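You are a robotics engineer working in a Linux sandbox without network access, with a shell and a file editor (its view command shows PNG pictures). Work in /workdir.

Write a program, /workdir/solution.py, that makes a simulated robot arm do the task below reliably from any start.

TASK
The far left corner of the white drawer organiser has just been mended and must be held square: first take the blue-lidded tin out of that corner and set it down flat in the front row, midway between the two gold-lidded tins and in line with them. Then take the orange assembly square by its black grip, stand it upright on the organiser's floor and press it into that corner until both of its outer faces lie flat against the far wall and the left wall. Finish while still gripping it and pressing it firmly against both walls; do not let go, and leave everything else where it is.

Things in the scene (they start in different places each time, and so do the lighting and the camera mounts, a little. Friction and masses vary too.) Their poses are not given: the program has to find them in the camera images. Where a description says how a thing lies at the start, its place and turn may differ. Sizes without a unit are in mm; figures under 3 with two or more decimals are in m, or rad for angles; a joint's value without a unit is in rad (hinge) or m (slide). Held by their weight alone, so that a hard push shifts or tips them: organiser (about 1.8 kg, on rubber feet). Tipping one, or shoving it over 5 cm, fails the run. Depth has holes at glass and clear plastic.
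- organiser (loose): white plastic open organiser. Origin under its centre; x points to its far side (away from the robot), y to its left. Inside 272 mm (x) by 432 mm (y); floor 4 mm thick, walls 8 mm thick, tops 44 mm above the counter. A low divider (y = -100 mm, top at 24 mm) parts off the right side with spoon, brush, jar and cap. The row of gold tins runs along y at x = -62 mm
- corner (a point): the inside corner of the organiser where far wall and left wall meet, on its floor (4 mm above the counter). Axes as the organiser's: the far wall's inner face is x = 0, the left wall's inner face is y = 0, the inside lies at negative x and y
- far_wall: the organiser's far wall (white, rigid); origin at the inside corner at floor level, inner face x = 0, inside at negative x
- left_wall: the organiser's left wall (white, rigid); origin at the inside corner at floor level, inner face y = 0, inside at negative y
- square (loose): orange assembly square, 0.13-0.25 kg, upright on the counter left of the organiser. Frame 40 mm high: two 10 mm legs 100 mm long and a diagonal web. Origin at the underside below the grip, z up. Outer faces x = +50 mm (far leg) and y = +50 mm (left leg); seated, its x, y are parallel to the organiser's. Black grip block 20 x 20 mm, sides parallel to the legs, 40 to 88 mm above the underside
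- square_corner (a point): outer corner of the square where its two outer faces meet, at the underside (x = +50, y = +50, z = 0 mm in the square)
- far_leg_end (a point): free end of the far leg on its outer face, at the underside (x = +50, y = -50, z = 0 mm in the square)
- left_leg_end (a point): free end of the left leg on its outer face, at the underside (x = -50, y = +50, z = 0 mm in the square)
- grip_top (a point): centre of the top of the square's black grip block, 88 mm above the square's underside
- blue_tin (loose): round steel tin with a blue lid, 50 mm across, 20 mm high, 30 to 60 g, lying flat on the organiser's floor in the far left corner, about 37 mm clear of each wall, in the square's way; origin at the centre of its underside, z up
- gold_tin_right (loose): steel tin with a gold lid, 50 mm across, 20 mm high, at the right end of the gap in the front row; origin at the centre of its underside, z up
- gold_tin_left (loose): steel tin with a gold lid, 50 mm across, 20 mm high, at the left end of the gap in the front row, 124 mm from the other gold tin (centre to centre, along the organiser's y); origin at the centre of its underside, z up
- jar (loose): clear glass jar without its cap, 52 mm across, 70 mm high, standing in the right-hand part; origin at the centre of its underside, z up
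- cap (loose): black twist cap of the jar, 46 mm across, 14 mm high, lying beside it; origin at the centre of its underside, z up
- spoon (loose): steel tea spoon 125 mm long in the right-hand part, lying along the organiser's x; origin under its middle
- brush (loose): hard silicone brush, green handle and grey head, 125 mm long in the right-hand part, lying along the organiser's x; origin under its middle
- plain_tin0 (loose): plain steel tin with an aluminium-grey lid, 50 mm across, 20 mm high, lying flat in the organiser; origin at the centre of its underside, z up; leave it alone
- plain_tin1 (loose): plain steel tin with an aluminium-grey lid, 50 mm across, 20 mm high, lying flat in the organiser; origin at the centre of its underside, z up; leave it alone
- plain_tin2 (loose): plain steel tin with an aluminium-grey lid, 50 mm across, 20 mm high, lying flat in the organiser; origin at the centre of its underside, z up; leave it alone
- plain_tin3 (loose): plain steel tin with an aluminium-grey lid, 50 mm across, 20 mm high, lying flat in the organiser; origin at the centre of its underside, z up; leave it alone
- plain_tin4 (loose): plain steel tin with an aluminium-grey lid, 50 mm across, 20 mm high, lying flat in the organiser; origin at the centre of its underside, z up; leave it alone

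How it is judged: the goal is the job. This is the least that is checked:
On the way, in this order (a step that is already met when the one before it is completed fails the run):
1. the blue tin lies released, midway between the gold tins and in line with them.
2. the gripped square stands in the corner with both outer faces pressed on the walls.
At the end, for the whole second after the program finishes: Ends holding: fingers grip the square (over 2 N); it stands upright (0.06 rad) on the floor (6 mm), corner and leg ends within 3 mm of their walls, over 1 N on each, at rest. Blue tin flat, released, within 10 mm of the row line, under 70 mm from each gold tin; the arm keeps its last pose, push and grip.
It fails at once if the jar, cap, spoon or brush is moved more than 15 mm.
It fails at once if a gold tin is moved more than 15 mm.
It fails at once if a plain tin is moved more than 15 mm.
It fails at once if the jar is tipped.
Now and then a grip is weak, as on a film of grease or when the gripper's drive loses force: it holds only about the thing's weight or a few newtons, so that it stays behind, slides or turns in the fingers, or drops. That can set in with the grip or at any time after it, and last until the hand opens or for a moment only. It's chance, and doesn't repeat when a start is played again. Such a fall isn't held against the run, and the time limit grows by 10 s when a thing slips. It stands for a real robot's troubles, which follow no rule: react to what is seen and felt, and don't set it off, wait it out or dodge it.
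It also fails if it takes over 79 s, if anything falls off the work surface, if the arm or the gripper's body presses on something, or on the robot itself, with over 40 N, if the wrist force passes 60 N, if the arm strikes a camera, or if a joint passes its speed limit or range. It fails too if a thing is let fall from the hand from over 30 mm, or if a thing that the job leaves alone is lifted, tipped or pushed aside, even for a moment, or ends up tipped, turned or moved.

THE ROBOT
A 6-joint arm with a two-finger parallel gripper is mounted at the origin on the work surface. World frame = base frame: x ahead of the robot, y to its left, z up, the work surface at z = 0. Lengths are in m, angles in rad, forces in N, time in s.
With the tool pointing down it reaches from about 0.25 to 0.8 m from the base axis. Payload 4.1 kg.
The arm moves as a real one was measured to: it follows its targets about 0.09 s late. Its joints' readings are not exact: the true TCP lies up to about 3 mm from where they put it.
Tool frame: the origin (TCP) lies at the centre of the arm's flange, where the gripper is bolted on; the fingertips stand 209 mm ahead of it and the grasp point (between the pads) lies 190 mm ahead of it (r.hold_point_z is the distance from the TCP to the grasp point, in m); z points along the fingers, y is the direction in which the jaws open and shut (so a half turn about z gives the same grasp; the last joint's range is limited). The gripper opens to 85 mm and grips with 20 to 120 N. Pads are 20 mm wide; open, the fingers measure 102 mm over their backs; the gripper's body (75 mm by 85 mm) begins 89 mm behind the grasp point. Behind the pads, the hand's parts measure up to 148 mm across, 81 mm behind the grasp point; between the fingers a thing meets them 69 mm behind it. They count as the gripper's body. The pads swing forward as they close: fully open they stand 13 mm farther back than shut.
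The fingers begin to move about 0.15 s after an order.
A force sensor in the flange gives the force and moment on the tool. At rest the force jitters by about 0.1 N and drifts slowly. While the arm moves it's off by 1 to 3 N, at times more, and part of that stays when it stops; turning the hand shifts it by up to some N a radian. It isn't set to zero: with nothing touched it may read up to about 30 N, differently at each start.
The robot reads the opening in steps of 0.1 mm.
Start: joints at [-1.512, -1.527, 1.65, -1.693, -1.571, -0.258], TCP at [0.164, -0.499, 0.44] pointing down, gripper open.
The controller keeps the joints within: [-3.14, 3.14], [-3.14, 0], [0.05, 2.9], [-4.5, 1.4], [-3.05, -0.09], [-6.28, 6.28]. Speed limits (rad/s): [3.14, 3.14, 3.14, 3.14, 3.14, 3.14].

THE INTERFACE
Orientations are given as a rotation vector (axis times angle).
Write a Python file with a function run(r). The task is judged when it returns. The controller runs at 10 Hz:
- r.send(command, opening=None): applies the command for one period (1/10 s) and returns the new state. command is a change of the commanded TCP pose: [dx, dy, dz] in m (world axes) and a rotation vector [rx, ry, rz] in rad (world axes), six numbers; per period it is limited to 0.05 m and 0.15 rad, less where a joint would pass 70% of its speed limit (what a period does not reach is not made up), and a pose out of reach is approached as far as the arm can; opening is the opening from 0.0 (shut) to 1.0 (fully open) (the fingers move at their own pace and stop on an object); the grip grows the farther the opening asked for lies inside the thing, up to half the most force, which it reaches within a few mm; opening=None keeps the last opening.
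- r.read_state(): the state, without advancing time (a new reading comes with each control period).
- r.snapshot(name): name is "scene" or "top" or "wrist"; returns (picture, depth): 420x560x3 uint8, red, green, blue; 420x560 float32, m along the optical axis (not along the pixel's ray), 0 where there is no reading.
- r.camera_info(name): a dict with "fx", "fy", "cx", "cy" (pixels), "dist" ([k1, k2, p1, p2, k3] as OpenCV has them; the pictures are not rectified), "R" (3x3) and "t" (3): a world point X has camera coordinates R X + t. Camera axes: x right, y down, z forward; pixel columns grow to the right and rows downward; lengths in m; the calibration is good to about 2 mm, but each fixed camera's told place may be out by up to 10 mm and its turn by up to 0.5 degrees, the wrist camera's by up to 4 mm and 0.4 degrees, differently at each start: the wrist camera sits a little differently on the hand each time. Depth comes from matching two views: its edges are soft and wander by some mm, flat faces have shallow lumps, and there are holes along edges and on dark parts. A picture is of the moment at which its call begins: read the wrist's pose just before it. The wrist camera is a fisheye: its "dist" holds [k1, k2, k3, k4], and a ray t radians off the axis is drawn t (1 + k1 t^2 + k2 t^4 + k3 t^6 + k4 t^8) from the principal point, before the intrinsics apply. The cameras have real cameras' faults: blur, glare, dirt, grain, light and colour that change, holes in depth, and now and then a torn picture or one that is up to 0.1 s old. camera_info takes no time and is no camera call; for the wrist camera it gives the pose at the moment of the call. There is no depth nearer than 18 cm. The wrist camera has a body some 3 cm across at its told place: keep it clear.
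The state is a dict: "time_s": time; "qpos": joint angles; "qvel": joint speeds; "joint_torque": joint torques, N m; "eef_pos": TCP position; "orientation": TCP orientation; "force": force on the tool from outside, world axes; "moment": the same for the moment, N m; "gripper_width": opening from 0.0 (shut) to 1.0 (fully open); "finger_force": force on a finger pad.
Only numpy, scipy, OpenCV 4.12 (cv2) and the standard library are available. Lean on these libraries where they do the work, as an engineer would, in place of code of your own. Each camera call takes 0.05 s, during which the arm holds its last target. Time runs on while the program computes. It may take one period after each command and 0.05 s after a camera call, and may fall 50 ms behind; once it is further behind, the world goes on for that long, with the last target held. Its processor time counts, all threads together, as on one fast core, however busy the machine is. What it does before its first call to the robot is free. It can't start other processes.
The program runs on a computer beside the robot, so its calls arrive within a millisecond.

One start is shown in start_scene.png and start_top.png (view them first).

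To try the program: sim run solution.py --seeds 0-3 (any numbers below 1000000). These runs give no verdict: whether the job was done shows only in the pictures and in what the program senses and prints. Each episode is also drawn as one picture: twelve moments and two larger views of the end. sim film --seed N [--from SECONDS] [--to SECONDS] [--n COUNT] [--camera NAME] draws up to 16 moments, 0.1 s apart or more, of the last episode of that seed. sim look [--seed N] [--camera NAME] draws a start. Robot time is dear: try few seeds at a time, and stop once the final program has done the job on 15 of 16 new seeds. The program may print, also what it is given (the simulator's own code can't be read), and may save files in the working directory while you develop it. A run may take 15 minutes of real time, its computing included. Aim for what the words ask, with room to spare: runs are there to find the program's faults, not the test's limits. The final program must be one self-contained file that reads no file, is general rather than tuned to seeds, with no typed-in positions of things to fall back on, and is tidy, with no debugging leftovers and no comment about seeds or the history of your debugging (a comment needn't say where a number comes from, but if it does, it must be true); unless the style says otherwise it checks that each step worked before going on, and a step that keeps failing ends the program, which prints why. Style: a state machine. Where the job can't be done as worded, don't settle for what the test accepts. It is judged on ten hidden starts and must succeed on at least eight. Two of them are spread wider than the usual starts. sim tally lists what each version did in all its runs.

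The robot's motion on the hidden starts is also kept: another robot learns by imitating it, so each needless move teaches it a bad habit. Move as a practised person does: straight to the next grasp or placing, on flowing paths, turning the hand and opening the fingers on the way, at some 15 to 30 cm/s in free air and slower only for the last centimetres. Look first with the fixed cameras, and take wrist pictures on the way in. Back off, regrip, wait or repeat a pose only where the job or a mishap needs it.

View /workdir/start_scene.png

View /workdir/start_top.png

```bash
cd /workdir; ls -la; sim --help; sim run --help; sim look --help; sim film --help; nproc; python3 -c "import matplotlib; print(matplotlib.__version__)"
```

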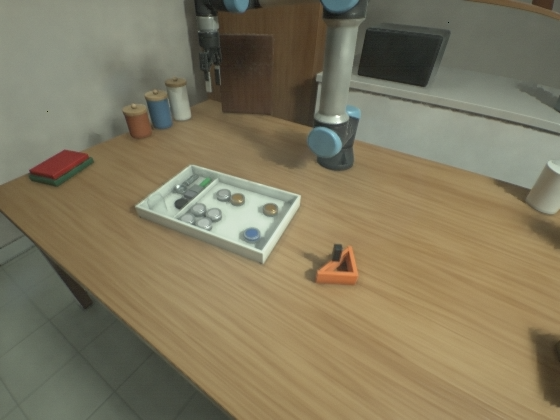

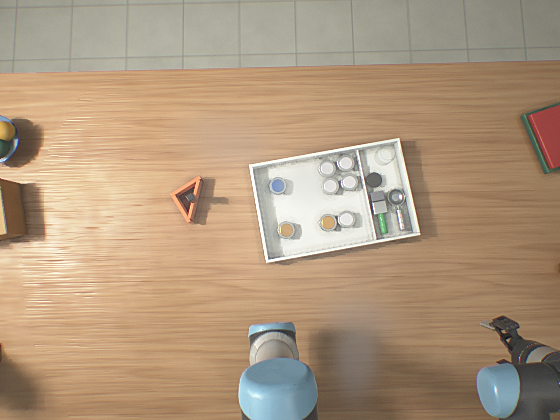

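```text
total 592
drwxr-xr-x  3 agent agent   4096 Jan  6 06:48 .
drwxr-xr-x 23 root  root    4096 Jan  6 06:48 ..
drwxr-xr-x  2 agent agent   4096 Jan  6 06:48 pics
-rw-r--r--  1 agent agent 279612 Jan  1  1970 start_scene.png
-rw-r--r--  1 agent agent 309984 Jan  1  1970 start_top.png
usage: sim [-h] {run,look,film,tally} ...

positional arguments:
  {run,look,film,tally}

options:
  -h, --help            show this help message and exit
usage: sim run [-h] [--seeds SEEDS] [--film] program

positional arguments:
  program

options:
  -h, --help     show this help message and exit
  --seeds SEEDS
  --film
usage: sim look [-h] [--seed SEED] [--camera CAMERA]

options:
  -h, --help       show this help message and exit
  --seed SEED
  --camera CAMERA
usage: sim film [-h] [--seed SEED] [--from START] [--to STOP] [--n N]
                [--camera CAMERA]

options:
  -h, --help       show this help message and exit
  --seed SEED
  --from START
  --to STOP
  --n N
  --camera CAMERA
4
Traceback (most recent call last):
  File "<string>", line 1, in <module>
    import matplotlib; print(matplotlib.__version__)
    ^^^^^^^^^^^^^^^^^
ModuleNotFoundError: No module named 'matplotlib'
```

```bash
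cd /workdir; mkdir -p d; cat > grab.py <<'E'
import numpy as np, pickle, os, time
def run(r):
    out={}
    for n in ("top","scene","wrist"):
        out[n]=(r.camera_info(n),[r.snapshot(n) for _ in range(2)])
    s=r.read_state(); out['s']=s
    print(s, r.hold_point_z, [a for a in dir(r) if not a.startswith('_')])
    for n in ("top","scene","wrist"): print(n,out[n][0])
    k=len(os.listdir('/workdir/d'))
    pickle.dump(out,open(f'/workdir/d/g{k}.pkl','wb'))
E
time sim run grab.py --seeds 0-1; ls d pics; python3 -c "import cv2,scipy;print(cv2.__version__,scipy.__version__)"
```

```text
seed 0: ran (1.6 s)
  peaks (forces smoothed over 0.04 s; joint_speed as a share of its limit): {'wrist_N': 0.02, 'joint_speed': 0.0}
  printed:
    {'time_s': 0.3, 'qpos': array([-1.512096, -1.527096,  1.649592, -1.693188, -1.570812, -0.258108]), 'qvel': array([-1.60727653e-04,  4.26178809e-04,  3.88926574e-04, -6.10616470e-04,
           -1.94516949e-05,  1.58702591e-04]), 'joint_torque': array([ 1.70741515e-03, -2.48879305e+01, -2.29562239e+01, -2.53629349e+00,
            4.98292862e-03,  2.78476010e-03]), 'eef_pos': array([ 0.16354793, -0.49888339,  0.43965938]), 'orientation': array([-2.54398812e+00,  1.84317223e+00,  1.22820260e-04]), 'force': array([  3.4739268 ,   6.56753799, -11.05364758]), 'moment': array([ 0.23577141, -0.01910739,  0.0613312 ]), 'finger_force': 0.0, 'gripper_width': 1.000046838407494} 0.1897 ['PlanningError', 'camera_info', 'hold_point_z', 'read_state', 'send', 'snapshot']
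    top {'fx': 428.39124999999996, 'fy': 428.39124999999996, 'cx': 276.79625000000004, 'cy': 189.97875, 'dist': array([0., 0., 0., 0., 0.]), 'R': array([[-0.01017072, -0.99994727,  0.00142138],
           [-0.99103847,  0.00989075, -0.13321006],
           [ 0.13318898, -0.00276349, -0.99108681]]), 't': array([-0.0070191 ,  0.54698261,  1.1970152 ])}
    scene {'fx': 284.7075, 'fy': 283.535, 'cx': 263.12875, 'cy': 215.7475, 'dist': array([ 0.023, -0.038,  0.   ,  0.   ,  0.   ]), 'R': array([[-0.58496264,  0.81098545,  0.01101414],
           [ 0.54428733,  0.40258921, -0.73598453],
           [-0.60130692, -0.42452859, -0.67690876]]), 't': array([ 0.30374196, -0.23146864,  1.18349406])}
    wrist {'fx': 151.34583333333333, 'fy': 151.34583333333333, 'cx': 279.5, 'cy': 209.5, 'dist': array([ 0.1158, -0.0274,  0.    ,  0.    ]), 'R': array([[-9.50625331e-01, -3.10340212e-01, -6.58199776e-04],
           [-2.98561937e-01,  9.13963566e-01,  2.74829709e-01],
           [-8.46891396e-02,  2.61456596e-01, -9.61492693e-01]]), 't': array([0.01576668, 0.46878164, 0.56968042])}
seed 1: ran (1.6 s)
  peaks (forces smoothed over 0.04 s; joint_speed as a share of its limit): {'wrist_N': 0.02, 'joint_speed': 0.0}
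  printed:
    {'time_s': 0.3, 'qpos': array([-1.512108, -1.52712 ,  1.649604, -1.6932  , -1.570812, -0.258096]), 'qvel': array([ 3.26658806e-04, -4.16196852e-05, -4.40062446e-05,  1.16977175e-04,
            1.62500398e-04, -1.40882246e-04]), 'joint_torque': array([ 6.07219639e-03, -2.48698397e+01, -2.29807909e+01, -2.51777062e+00,
           -7.03397643e-03,  1.61102104e-02]), 'eef_pos': array([ 0.16354152, -0.49887815,  0.4396669 ]), 'orientation': array([-2.54398104e+00,  1.84321365e+00,  9.89499077e-05]), 'force': array([ 0.64219962, -6.72866612, -2.81928597]), 'moment': array([ 0.02133734, -0.00501725,  0.01163397]), 'finger_force': 0.0, 'gripper_width': 1.000046838407494} 0.1897 ['PlanningError', 'camera_info', 'hold_point_z', 'read_state', 'send', 'snapshot']
    top {'fx': 428.39124999999996, 'fy': 428.39124999999996, 'cx': 276.79625000000004, 'cy': 189.97875, 'dist': array([0., 0., 0., 0., 0.]), 'R': array([[-0.01985566, -0.99978221, -0.00642571],
           [-0.98965234,  0.02056716, -0.14200433],
           [ 0.14210556,  0.00353963, -0.98984518]]), 't': array([0.01831783, 0.53769383, 1.21294766])}
    scene {'fx': 284.7075, 'fy': 283.535, 'cx': 263.12875, 'cy': 215.7475, 'dist': array([ 0.023, -0.038,  0.   ,  0.   ,  0.   ]), 'R': array([[-0.54878471,  0.83592761,  0.00776995],
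           [ 0.55332357,  0.37019155, -0.74618446],
           [-0.62663256, -0.40519533, -0.66569391]]), 't': array([ 0.28006809, -0.24942915,  1.16195379])}
    wrist {'fx': 151.34583333333333, 'fy': 151.34583333333333, 'cx': 279.5, 'cy': 209.5, 'dist': array([ 0.1158, -0.0274,  0.    ,  0.    ]), 'R': array([[-9.50625331e-01, -3.10340212e-01, -6.58199776e-04],
           [-2.98561937e-01,  9.13963566e-01,  2.74829709e-01],
           [-8.46891396e-02,  2.61456596e-01, -9.61492693e-01]]), 't': array([0.01576982, 0.46878067, 0.56968552])}
2 run
d:
g0.pkl
g1.pkl

pics:
4.12.0 1.16.1

real	0m19.571s
user	0m0.030s
sys	0m0.015s
```

```bash
cd /workdir; cat > v.py <<'E'
import pickle,numpy as np,cv2
from scipy.spatial.transform import Rotation as Ro
rows=[]
for k in (0,1):
    g=pickle.load(open(f'd/g{k}.pkl','rb'))
    ci,sn=g['top']; im,d=sn[0]
    v,u=np.mgrid[:420,:560]
    P=np.stack([(u-ci['cx'])/ci['fx']*d,(v-ci['cy'])/ci['fy']*d,d],-1)
    W=(P-ci['t'])@ci['R']
    z=np.clip((W[...,2]+.02)/.11*255,0,255).astype(np.uint8)
    zc=cv2.applyColorMap(z,cv2.COLORMAP_TURBO); zc[d==0]=0
    a=cv2.resize(im[100:300,120:460,::-1],None,fx=3,fy=3,interpolation=cv2.INTER_CUBIC)
    b=cv2.resize(zc[100:300,120:460],None,fx=3,fy=3,interpolation=cv2.INTER_NEAREST)
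    rows.append(np.hstack([a,b]))
    print(-ci['R'].T@ci['t'], -g['scene'][0]['R'].T@g['scene'][0]['t'])
    s=g['s'];Rt=Ro.from_rotvec(s['orientation']).as_matrix(); w=g['wrist'][0]
    print(Rt, Rt.T@(-w['R'].T@w['t']-s['eef_pos']), (Rt.T@w['R'].T).round(4))
cv2.imwrite('a.png',np.vstack(rows))
cv2.imwrite('b.png',cv2.resize(np.hstack([g['wrist'][1][0][0],g['scene'][1][0][0]])[...,::-1],None,fx=1.7,fy=1.7))
E
python3 v.py
```

View /workdir/a.png

View /workdir/b.png

```text
[0.36012706 0.00296162 1.27710296] [1.01983019 0.32903816 0.58520928]
[[ 3.11512508e-01 -9.50242052e-01 -2.03577605e-05]
 [-9.50242048e-01 -3.11512509e-01  7.92691927e-05]
 [-8.16666173e-05 -5.34854500e-06 -9.99999997e-01]] [ 0.08231594 -0.01474771  0.02073626] [[-1.200e-03 -9.615e-01 -2.748e-01]
 [ 1.000e+00 -1.000e-03 -1.000e-03]
 [ 7.000e-04 -2.748e-01  9.615e-01]]
[ 0.38258019 -0.00912086  1.25921954] [1.01530631 0.34928354 0.6274147 ]
[[ 3.11535314e-01 -9.50234575e-01 -2.17667106e-05]
 [-9.50234570e-01 -3.11535314e-01  1.03227611e-04]
 [-1.04871545e-04 -1.14755654e-05 -9.99999994e-01]] [ 0.08230933 -0.01473801  0.02073211] [[-1.300e-03 -9.615e-01 -2.747e-01]
 [ 1.000e+00 -1.000e-03 -1.000e-03]
 [ 6.000e-04 -2.747e-01  9.615e-01]]
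```

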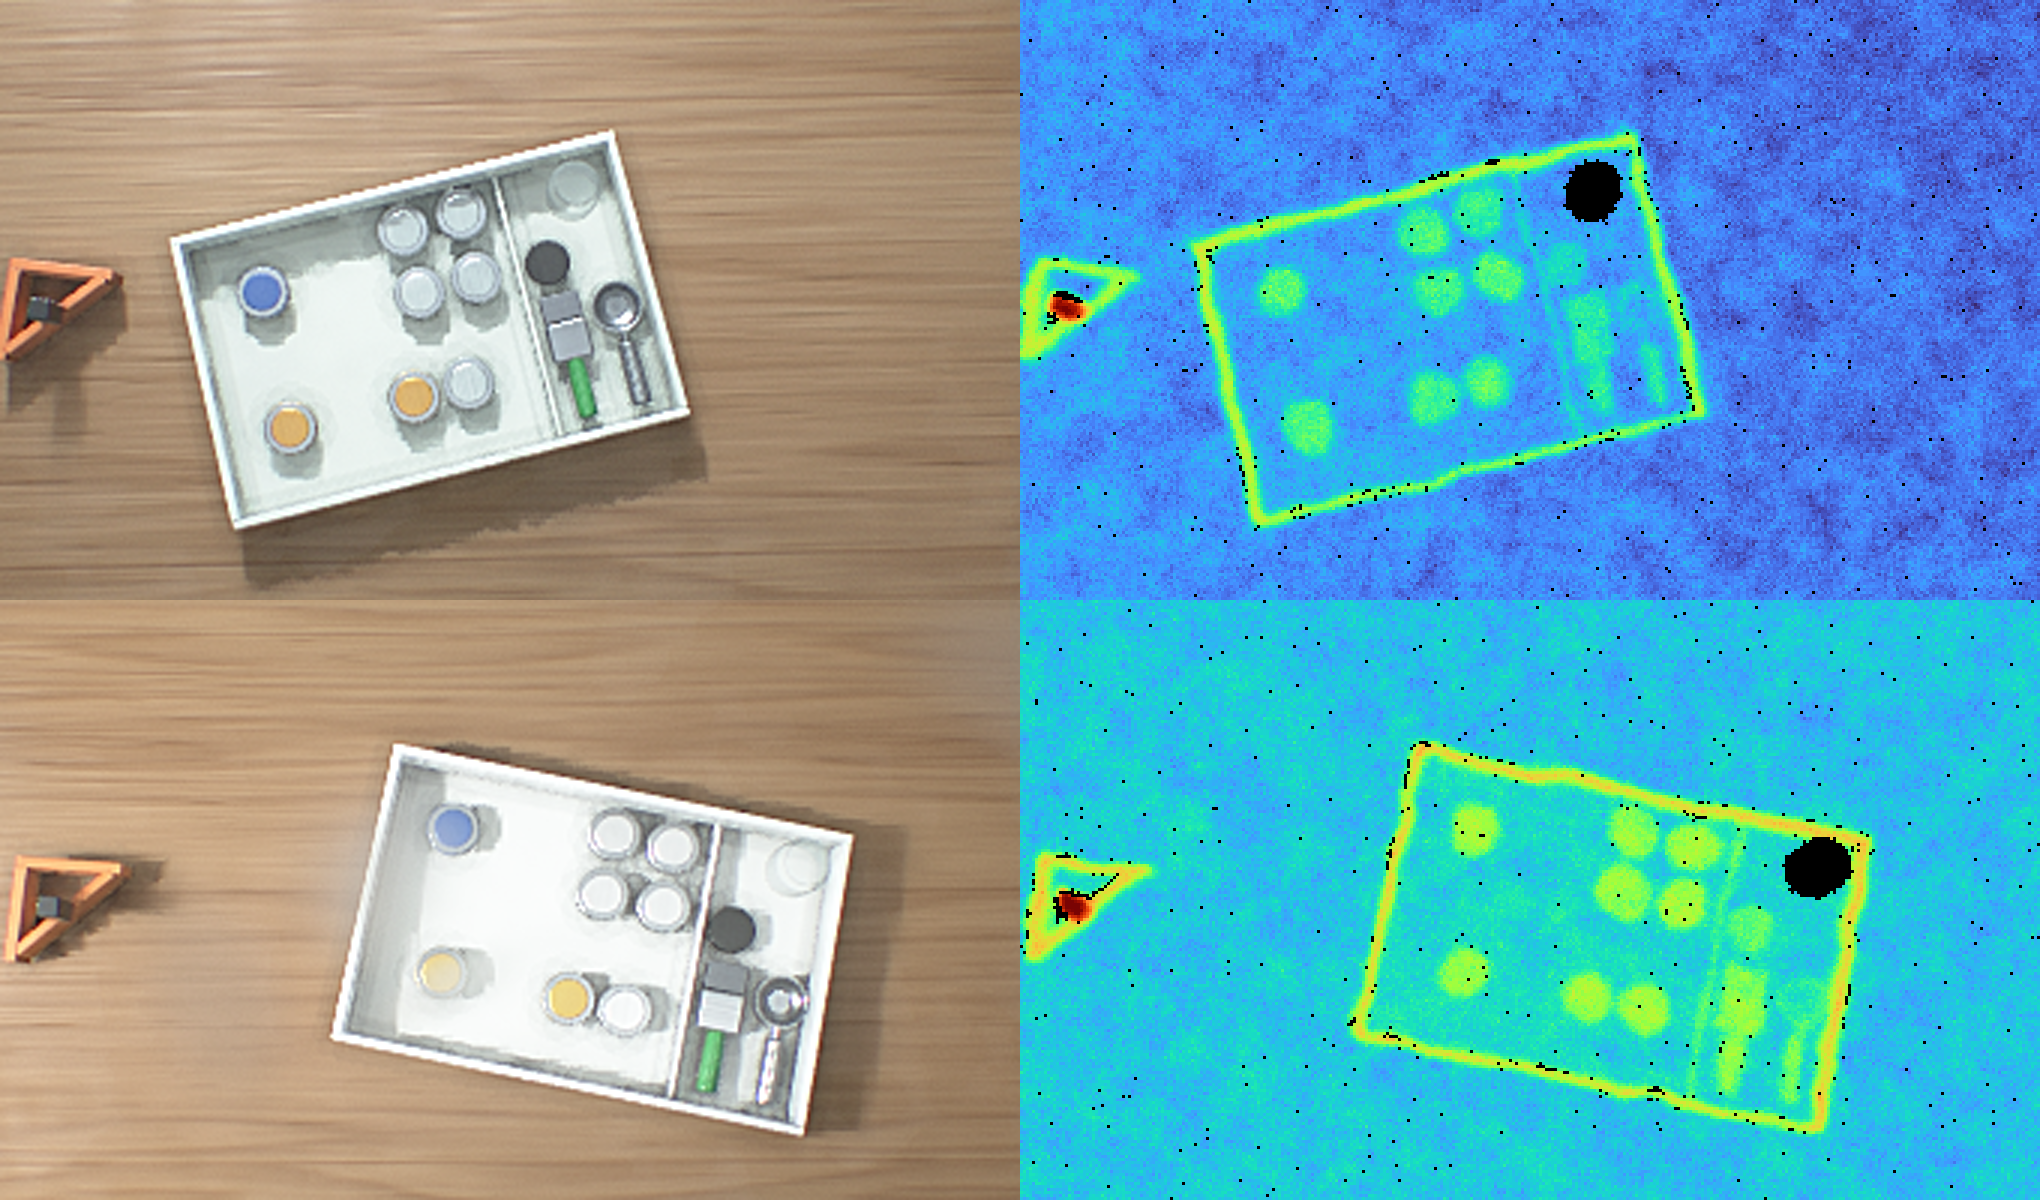

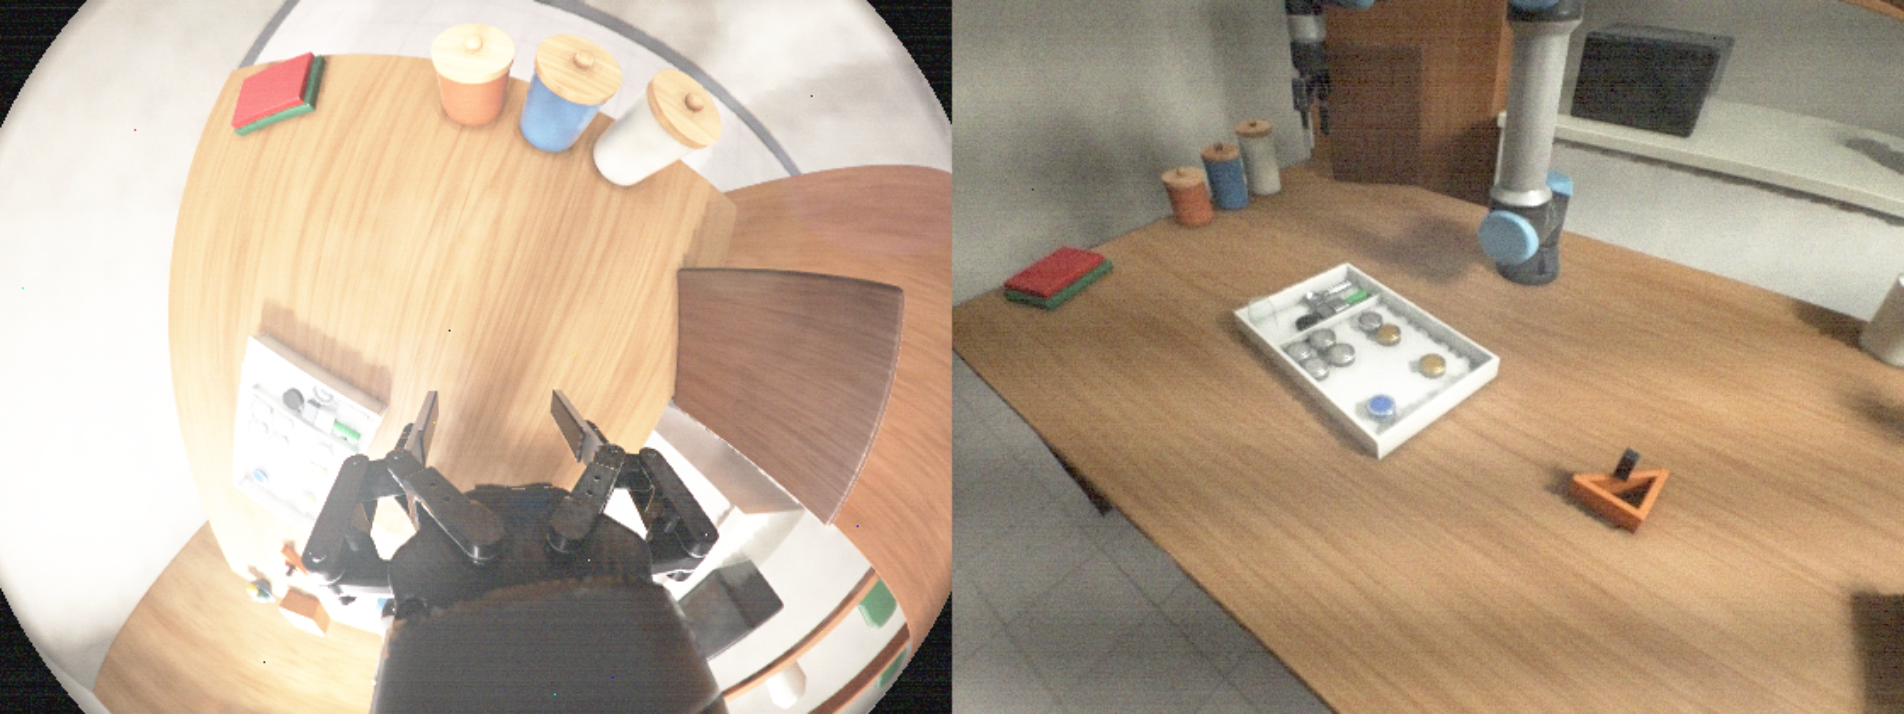

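```bash
cd /workdir; cat > ex.py <<'E'
import numpy as np, cv2, pickle, os
from scipy.spatial.transform import Rotation as Ro
def cloud(ci,d):
    v,u=np.mgrid[:420,:560]
    P=np.stack([(u-ci['cx'])/ci['fx']*d,(v-ci['cy'])/ci['fy']*d,d],-1)
    return (P-ci['t'])@ci['R']
def coarse(ci,im,d):
    W=cloud(ci,d); ok=(d>0)&(W[...,0]>.2)&(W[...,0]<.85)&(abs(W[...,1])<.6)
    h=W[...,2]-np.median(W[...,2][ok])
    m=(ok&(h>.025)&(h<.11)).astype(np.uint8)
    m=cv2.morphologyEx(m,cv2.MORPH_CLOSE,np.ones((3,3)))
    n,l,st,_=cv2.connectedComponentsWithStats(m)
    org=sq=None
    for i in range(1,n):
        if st[i,4]<100: continue
        p=W[(l==i)&ok][:,:2].astype(np.float32)
        c,s,a=cv2.minAreaRect(p)
        if max(s)>.4:
            a=np.radians(a)+(np.pi/2 if s[0]>s[1] else 0); org=(c[0],c[1],(a+np.pi/2)%np.pi-np.pi/2)
        elif .09<max(s)<.17 and h[l==i].max()>.07:
            sq=W[(l==i)&(h>.07)][:,:2].mean(0)
    return org,sq
def run(r):
    log=[];st=[]
    ci=r.camera_info('top');im,d=r.snapshot('top')
    org,sq=coarse(ci,im,d); print(org,sq)
    s=r.read_state();p=s['eef_pos'].copy();R=Ro.from_rotvec(s['orientation'])
    def go(g,yaw,T,op=None,snap=0):
        nonlocal p,R
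        Rg=Ro.from_euler('z',yaw)*Ro.from_euler('x',np.pi);dr=(Rg*R.inv()).as_rotvec();dp=np.array(g)+[0,0,.19]-p
        n=int(T*10);u=np.linspace(0,1,n+1);u=np.diff(3*u*u-2*u**3)
        for k,a in enumerate(u):
            s=r.send(np.r_[dp*a,dr*a],op);p=p+dp*a;st.append((p.copy(),s))
            if snap and k%snap==snap-1: shot()
        R=Rg
    def shot(): log.append((r.camera_info('wrist'),r.read_state(),*r.snapshot('wrist')))
    c,s_=np.cos(org[2]),np.sin(org[2]);O=lambda x,y:np.array(org[:2])+[c*x-s_*y,s_*x+c*y]
    yw=org[2]-np.pi/2
    go([*O(.074,.154),.13],yw,3,.85,10)
    go([*O(.074,.154),.07],yw,.8,None,4);go([*O(.074,.154),.07],yw,.4);shot()
    go([*O(-.062,.09),.07],yw,1,None,5)
    go([*O(-.062,.09),.16],yw,.6)
    go([*sq,.16],yw,1.5,.6,5);go([*sq,.115],yw,.6);go([*sq,.115],yw,.3);shot()
    k=len(os.listdir('/workdir/d'))
    pickle.dump(dict(top=(ci,[(im,d)]),log=log,st=st,org=org,sq=sq),open(f'/workdir/d/g{k}.pkl','wb'))
E
sim run ex.py --seeds 1-3
cat > v.py <<'E'
import pickle,numpy as np,cv2
for k in (2,3,4):
    g=pickle.load(open(f'd/g{k}.pkl','rb'))
    L=g['log'];print(len(L))
    t=[L[i][2][...,::-1] for i in (2,3,5,7,10,11)]
    dd=[cv2.applyColorMap(np.clip((L[i][3]-.15)/.3*255,0,255).astype(np.uint8),cv2.COLORMAP_TURBO) for i in (2,5,11)]
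    cv2.imwrite(f'a{k}.png',np.vstack([np.hstack(t[:3]),np.hstack(t[3:]),np.hstack(dd)]))
for p,s in g['st'][::3]: print(round(s['time_s'],2),((s['eef_pos']-p)*1000).round(2),s['force'].round(1),s['moment'].round(2),round(s['gripper_width'],3))
E
python3 v.py
```

View /workdir/a2.png

View /workdir/a3.png

View /workdir/a4.png

```text
seed 1: ran (10.57 s, 0.42 s of it while the program computed)
  peaks (forces smoothed over 0.04 s; joint_speed as a share of its limit): {'wrist_N': 3.48, 'joint_speed': 0.36}
  printed:
    (0.4872317314147949, 0.052225470542907715, np.float64(0.23382647581533855)) [0.4745235  0.32213481]
seed 2: ran (10.33 s, 0.18 s of it while the program computed)
  peaks (forces smoothed over 0.04 s; joint_speed as a share of its limit): {'wrist_N': 2.62, 'joint_speed': 0.29}
  printed:
    (0.4710295796394348, -0.20358040928840637, np.float64(-0.19935278761064446)) [0.39494227 0.17215882]
seed 3: ran (10.57 s, 0.42 s of it while the program computed)
  peaks (forces smoothed over 0.04 s; joint_speed as a share of its limit): {'wrist_N': 3.31, 'joint_speed': 0.33}
  printed:
    (0.5483713746070862, -0.040729910135269165, np.float64(0.0419779601690764)) [0.4855587 0.2147528]
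seed 1 drawn, picture: /workdir/pics/film_5_1.png
seed 2 drawn, picture: /workdir/pics/film_5_2.png
seed 3 drawn, picture: /workdir/pics/film_5_3.png
3 run
12
12
12
0.33 [-0.96 -1.01  0.28] [-0.2 -2.6 -9.8] [ 0.04 -0.13  0.03] 1.0
0.63 [-6.72 -7.14  1.91] [-0.5 -1.8 -9.7] [ 0.02 -0.12  0.04] 0.85
0.93 [-11.2  -12.     3.29] [-1.2 -3.6 -9.5] [ 0.02 -0.12  0.06] 0.85
1.23 [-14.31 -15.44   4.25] [-1.4 -3.2 -9.1] [ 0.01 -0.13  0.04] 0.85
1.58 [-16.14 -17.5    4.79] [-0.9 -2.2 -9.5] [ 0.02 -0.15  0.05] 0.85
1.88 [-16.65 -18.1    5.01] [-0.5 -2.9 -8.6] [ 0.   -0.14  0.06] 0.85
2.18 [-15.89 -17.21   4.77] [-0.1 -1.2 -9.5] [ 0.   -0.15  0.03] 0.85
2.53 [-13.66 -14.76   4.12] [-0.9 -2.9 -9.4] [-0.02 -0.16  0.05] 0.85
2.83 [-10.26 -11.     3.04] [ -1.6  -2.3 -10.6] [ 0.   -0.18  0.04] 0.85
3.13 [-5.41 -5.72  1.55] [-0.5 -2.8 -9.2] [ 0.01 -0.18  0.04] 0.85
3.48 [-0.02 -0.02  1.89] [-0.5 -3.  -9. ] [-0.01 -0.15  0.07] 0.85
3.78 [ 0.06 -0.01  8.94] [-1.3 -2.3 -8.7] [-0.02 -0.15  0.03] 0.85
4.13 [-0.01 -0.01  5.88] [-1.2 -3.3 -9.4] [-0.02 -0.16  0.04] 0.85
4.48 [-0.   -0.01 -0.01] [-0.  -2.9 -8.9] [-0.03 -0.14  0.04] 0.85
4.83 [ 2.88  0.69 -0.06] [ 0.7 -2.5 -9. ] [-0.01 -0.17  0.05] 0.85
5.13 [15.98  3.76  0.03] [-0.5 -3.6 -9.7] [-0.01 -0.19  0.05] 0.85
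5.48 [16.45  3.82  0.12] [-1.1 -2.1 -9.8] [-0.01 -0.14  0.05] 0.85
5.78 [4.19 1.01 0.05] [-1.2 -2.6 -8.7] [-0.05 -0.05  0.03] 0.85
6.13 [  0.13  -0.11 -17.54] [ -0.7  -3.4 -10.5] [-0.02 -0.17  0.06] 0.85
6.43 [ 0.13 -0.07 -6.41] [-0.5 -3.2 -8.8] [-0.01 -0.15  0.04] 0.85
6.73 [  1.51 -11.97  -0.05] [  0.4  -3.6 -10.1] [-0.08 -0.17  0.05] 0.611
7.08 [  2.47 -18.81  -0.02] [-0.7 -4.4 -9.3] [-0.21 -0.18  0.05] 0.6
7.38 [  3.04 -22.3    0.03] [-0.9 -3.2 -9.8] [-0.   -0.17  0.05] 0.6
7.73 [  2.19 -16.5    0.02] [-1.  -3.  -9.8] [-0.   -0.15  0.04] 0.6
8.03 [ 0.42 -3.62  0.03] [-0.8 -2.3 -9.3] [ 0.06 -0.13  0.05] 0.6
8.38 [0.08 0.02 8.71] [-0.5 -3.1 -8.6] [-0.01 -0.14  0.04] 0.6
8.68 [-0.03 -0.01  3.19] [-0.4 -2.8 -9.9] [-0.02 -0.15  0.06] 0.6
8.98 [-0.   -0.   -0.01] [-0.2 -3.3 -9.4] [-0.01 -0.14  0.05] 0.6
```

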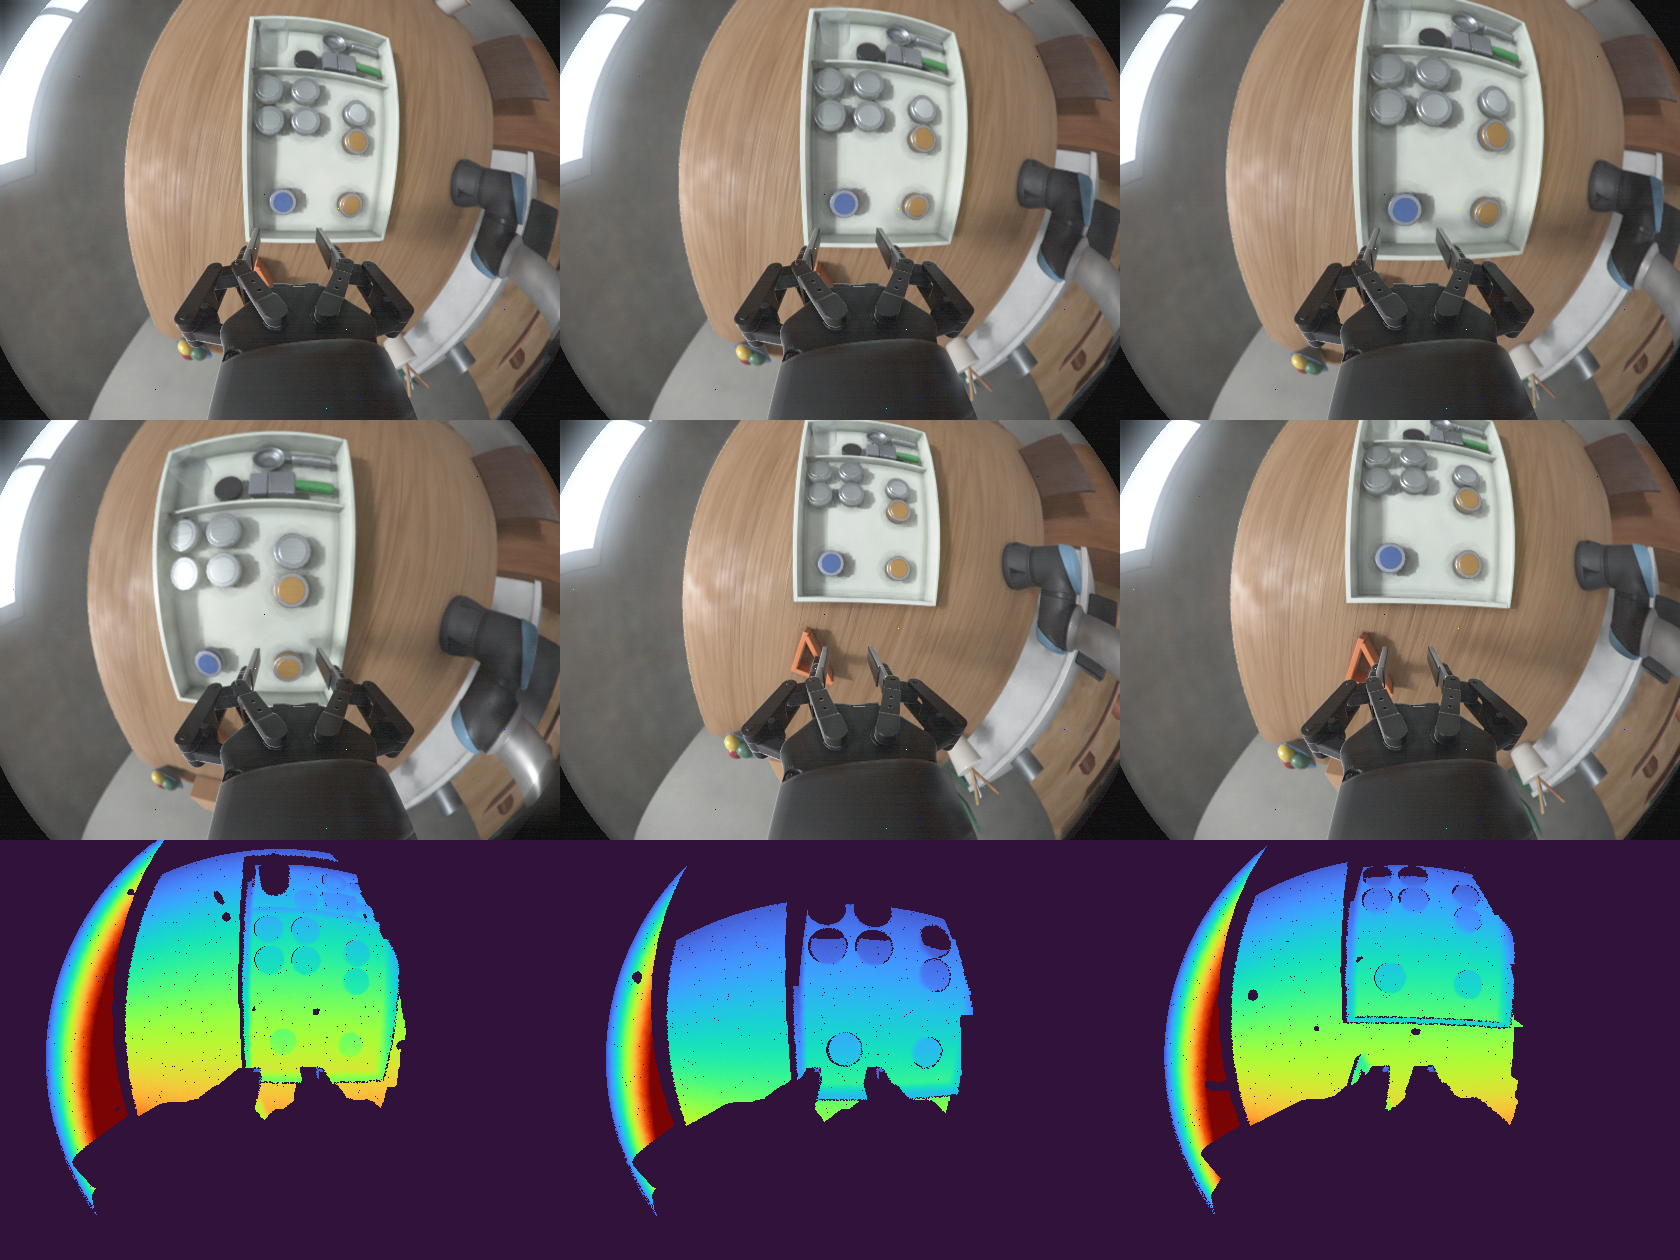

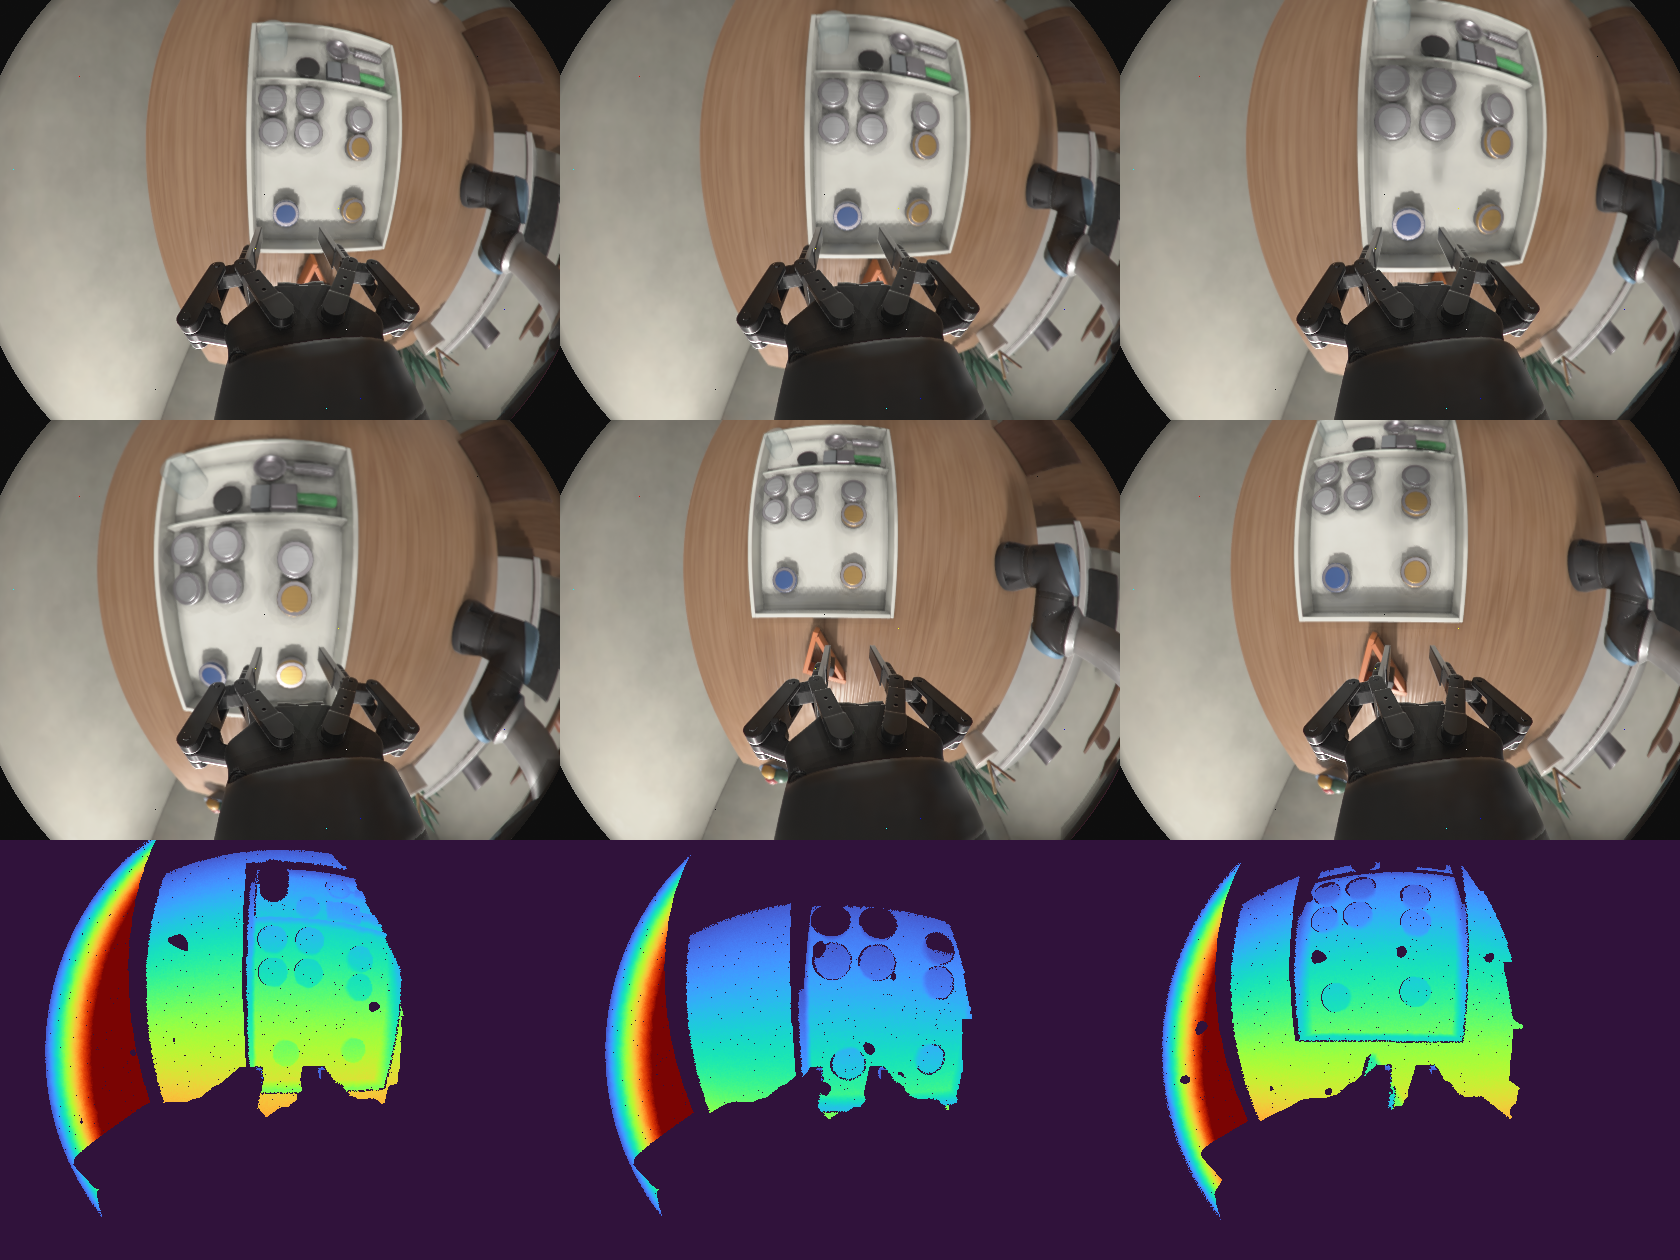

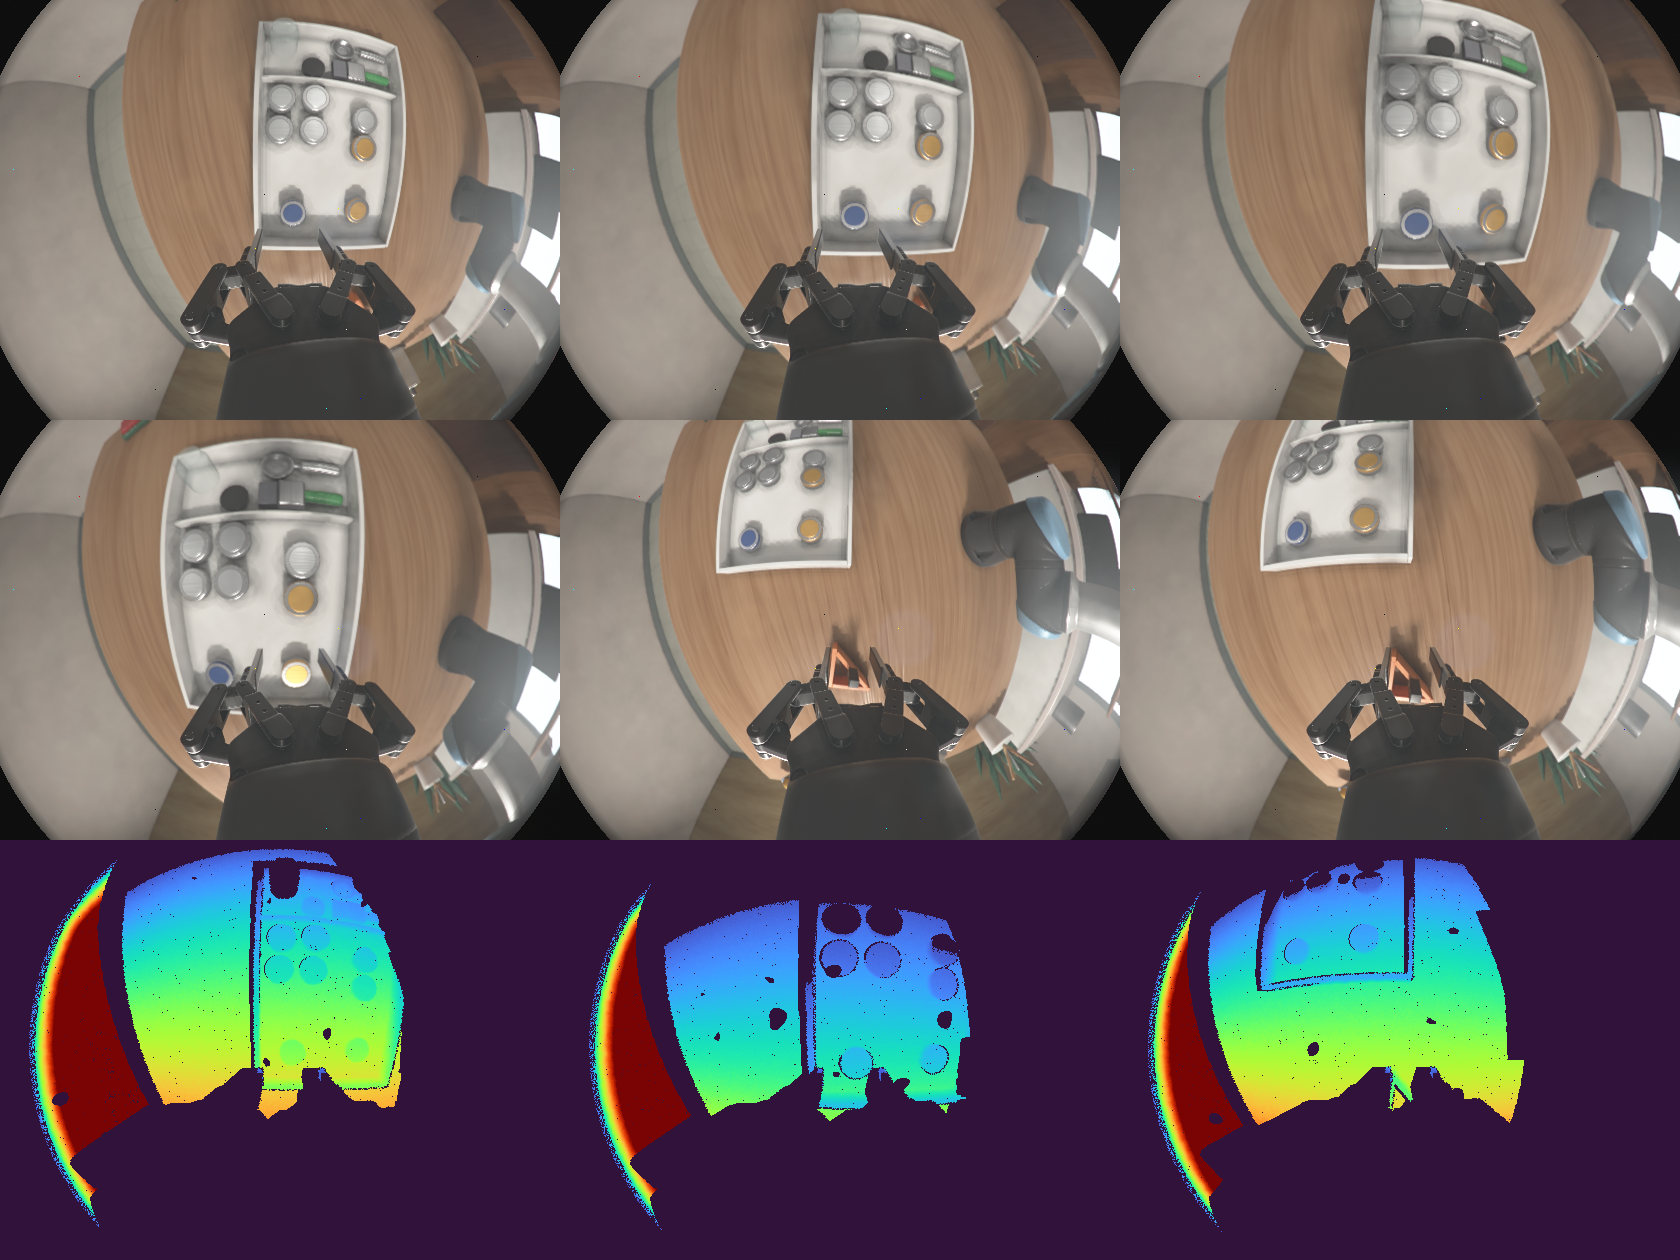

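```bash
cd /workdir; cat > v.py <<'E'
import pickle,numpy as np,cv2
from scipy.spatial.transform import Rotation as Ro
def proj(ci,X):
    P=X@ci['R'].T+ci['t']
    return cv2.fisheye.projectPoints(P.reshape(-1,1,3),np.zeros(3),np.zeros(3),np.array([[ci['fx'],0,ci['cx']],[0,ci['fy'],ci['cy']],[0,0,1]]),ci['dist'])[0][:,0]
rows=[]
for k in (2,3,4):
    g=pickle.load(open(f'd/g{k}.pkl','rb'));t=[]
    for i in (5,11):
        ci,s,im,d=g['log'][i];R=Ro.from_rotvec(s['orientation']).as_matrix();w=s['gripper_width']*.0425
        z=.209-(.0085 if i==5 else .003)
        c=cv2.resize(im[200:290,220:360,::-1],None,fx=6,fy=6,interpolation=cv2.INTER_CUBIC)
        for sg in (-1,1):
            uv=proj(ci,np.array([[x,sg*w,zz] for x,zz in ((.011,z-.037),(.011,z),(-.011,z),(-.011,z-.037))])@R.T+s['eef_pos'])
            for p in uv: cv2.circle(c,tuple(((p-[220,200]+.5)*6).astype(int)),2,(0,0,255),-1)
        t.append(c)
    rows.append(np.hstack(t))
cv2.imwrite('a.png',np.vstack(rows))
E
python3 v.py
```

View /workdir/a.png

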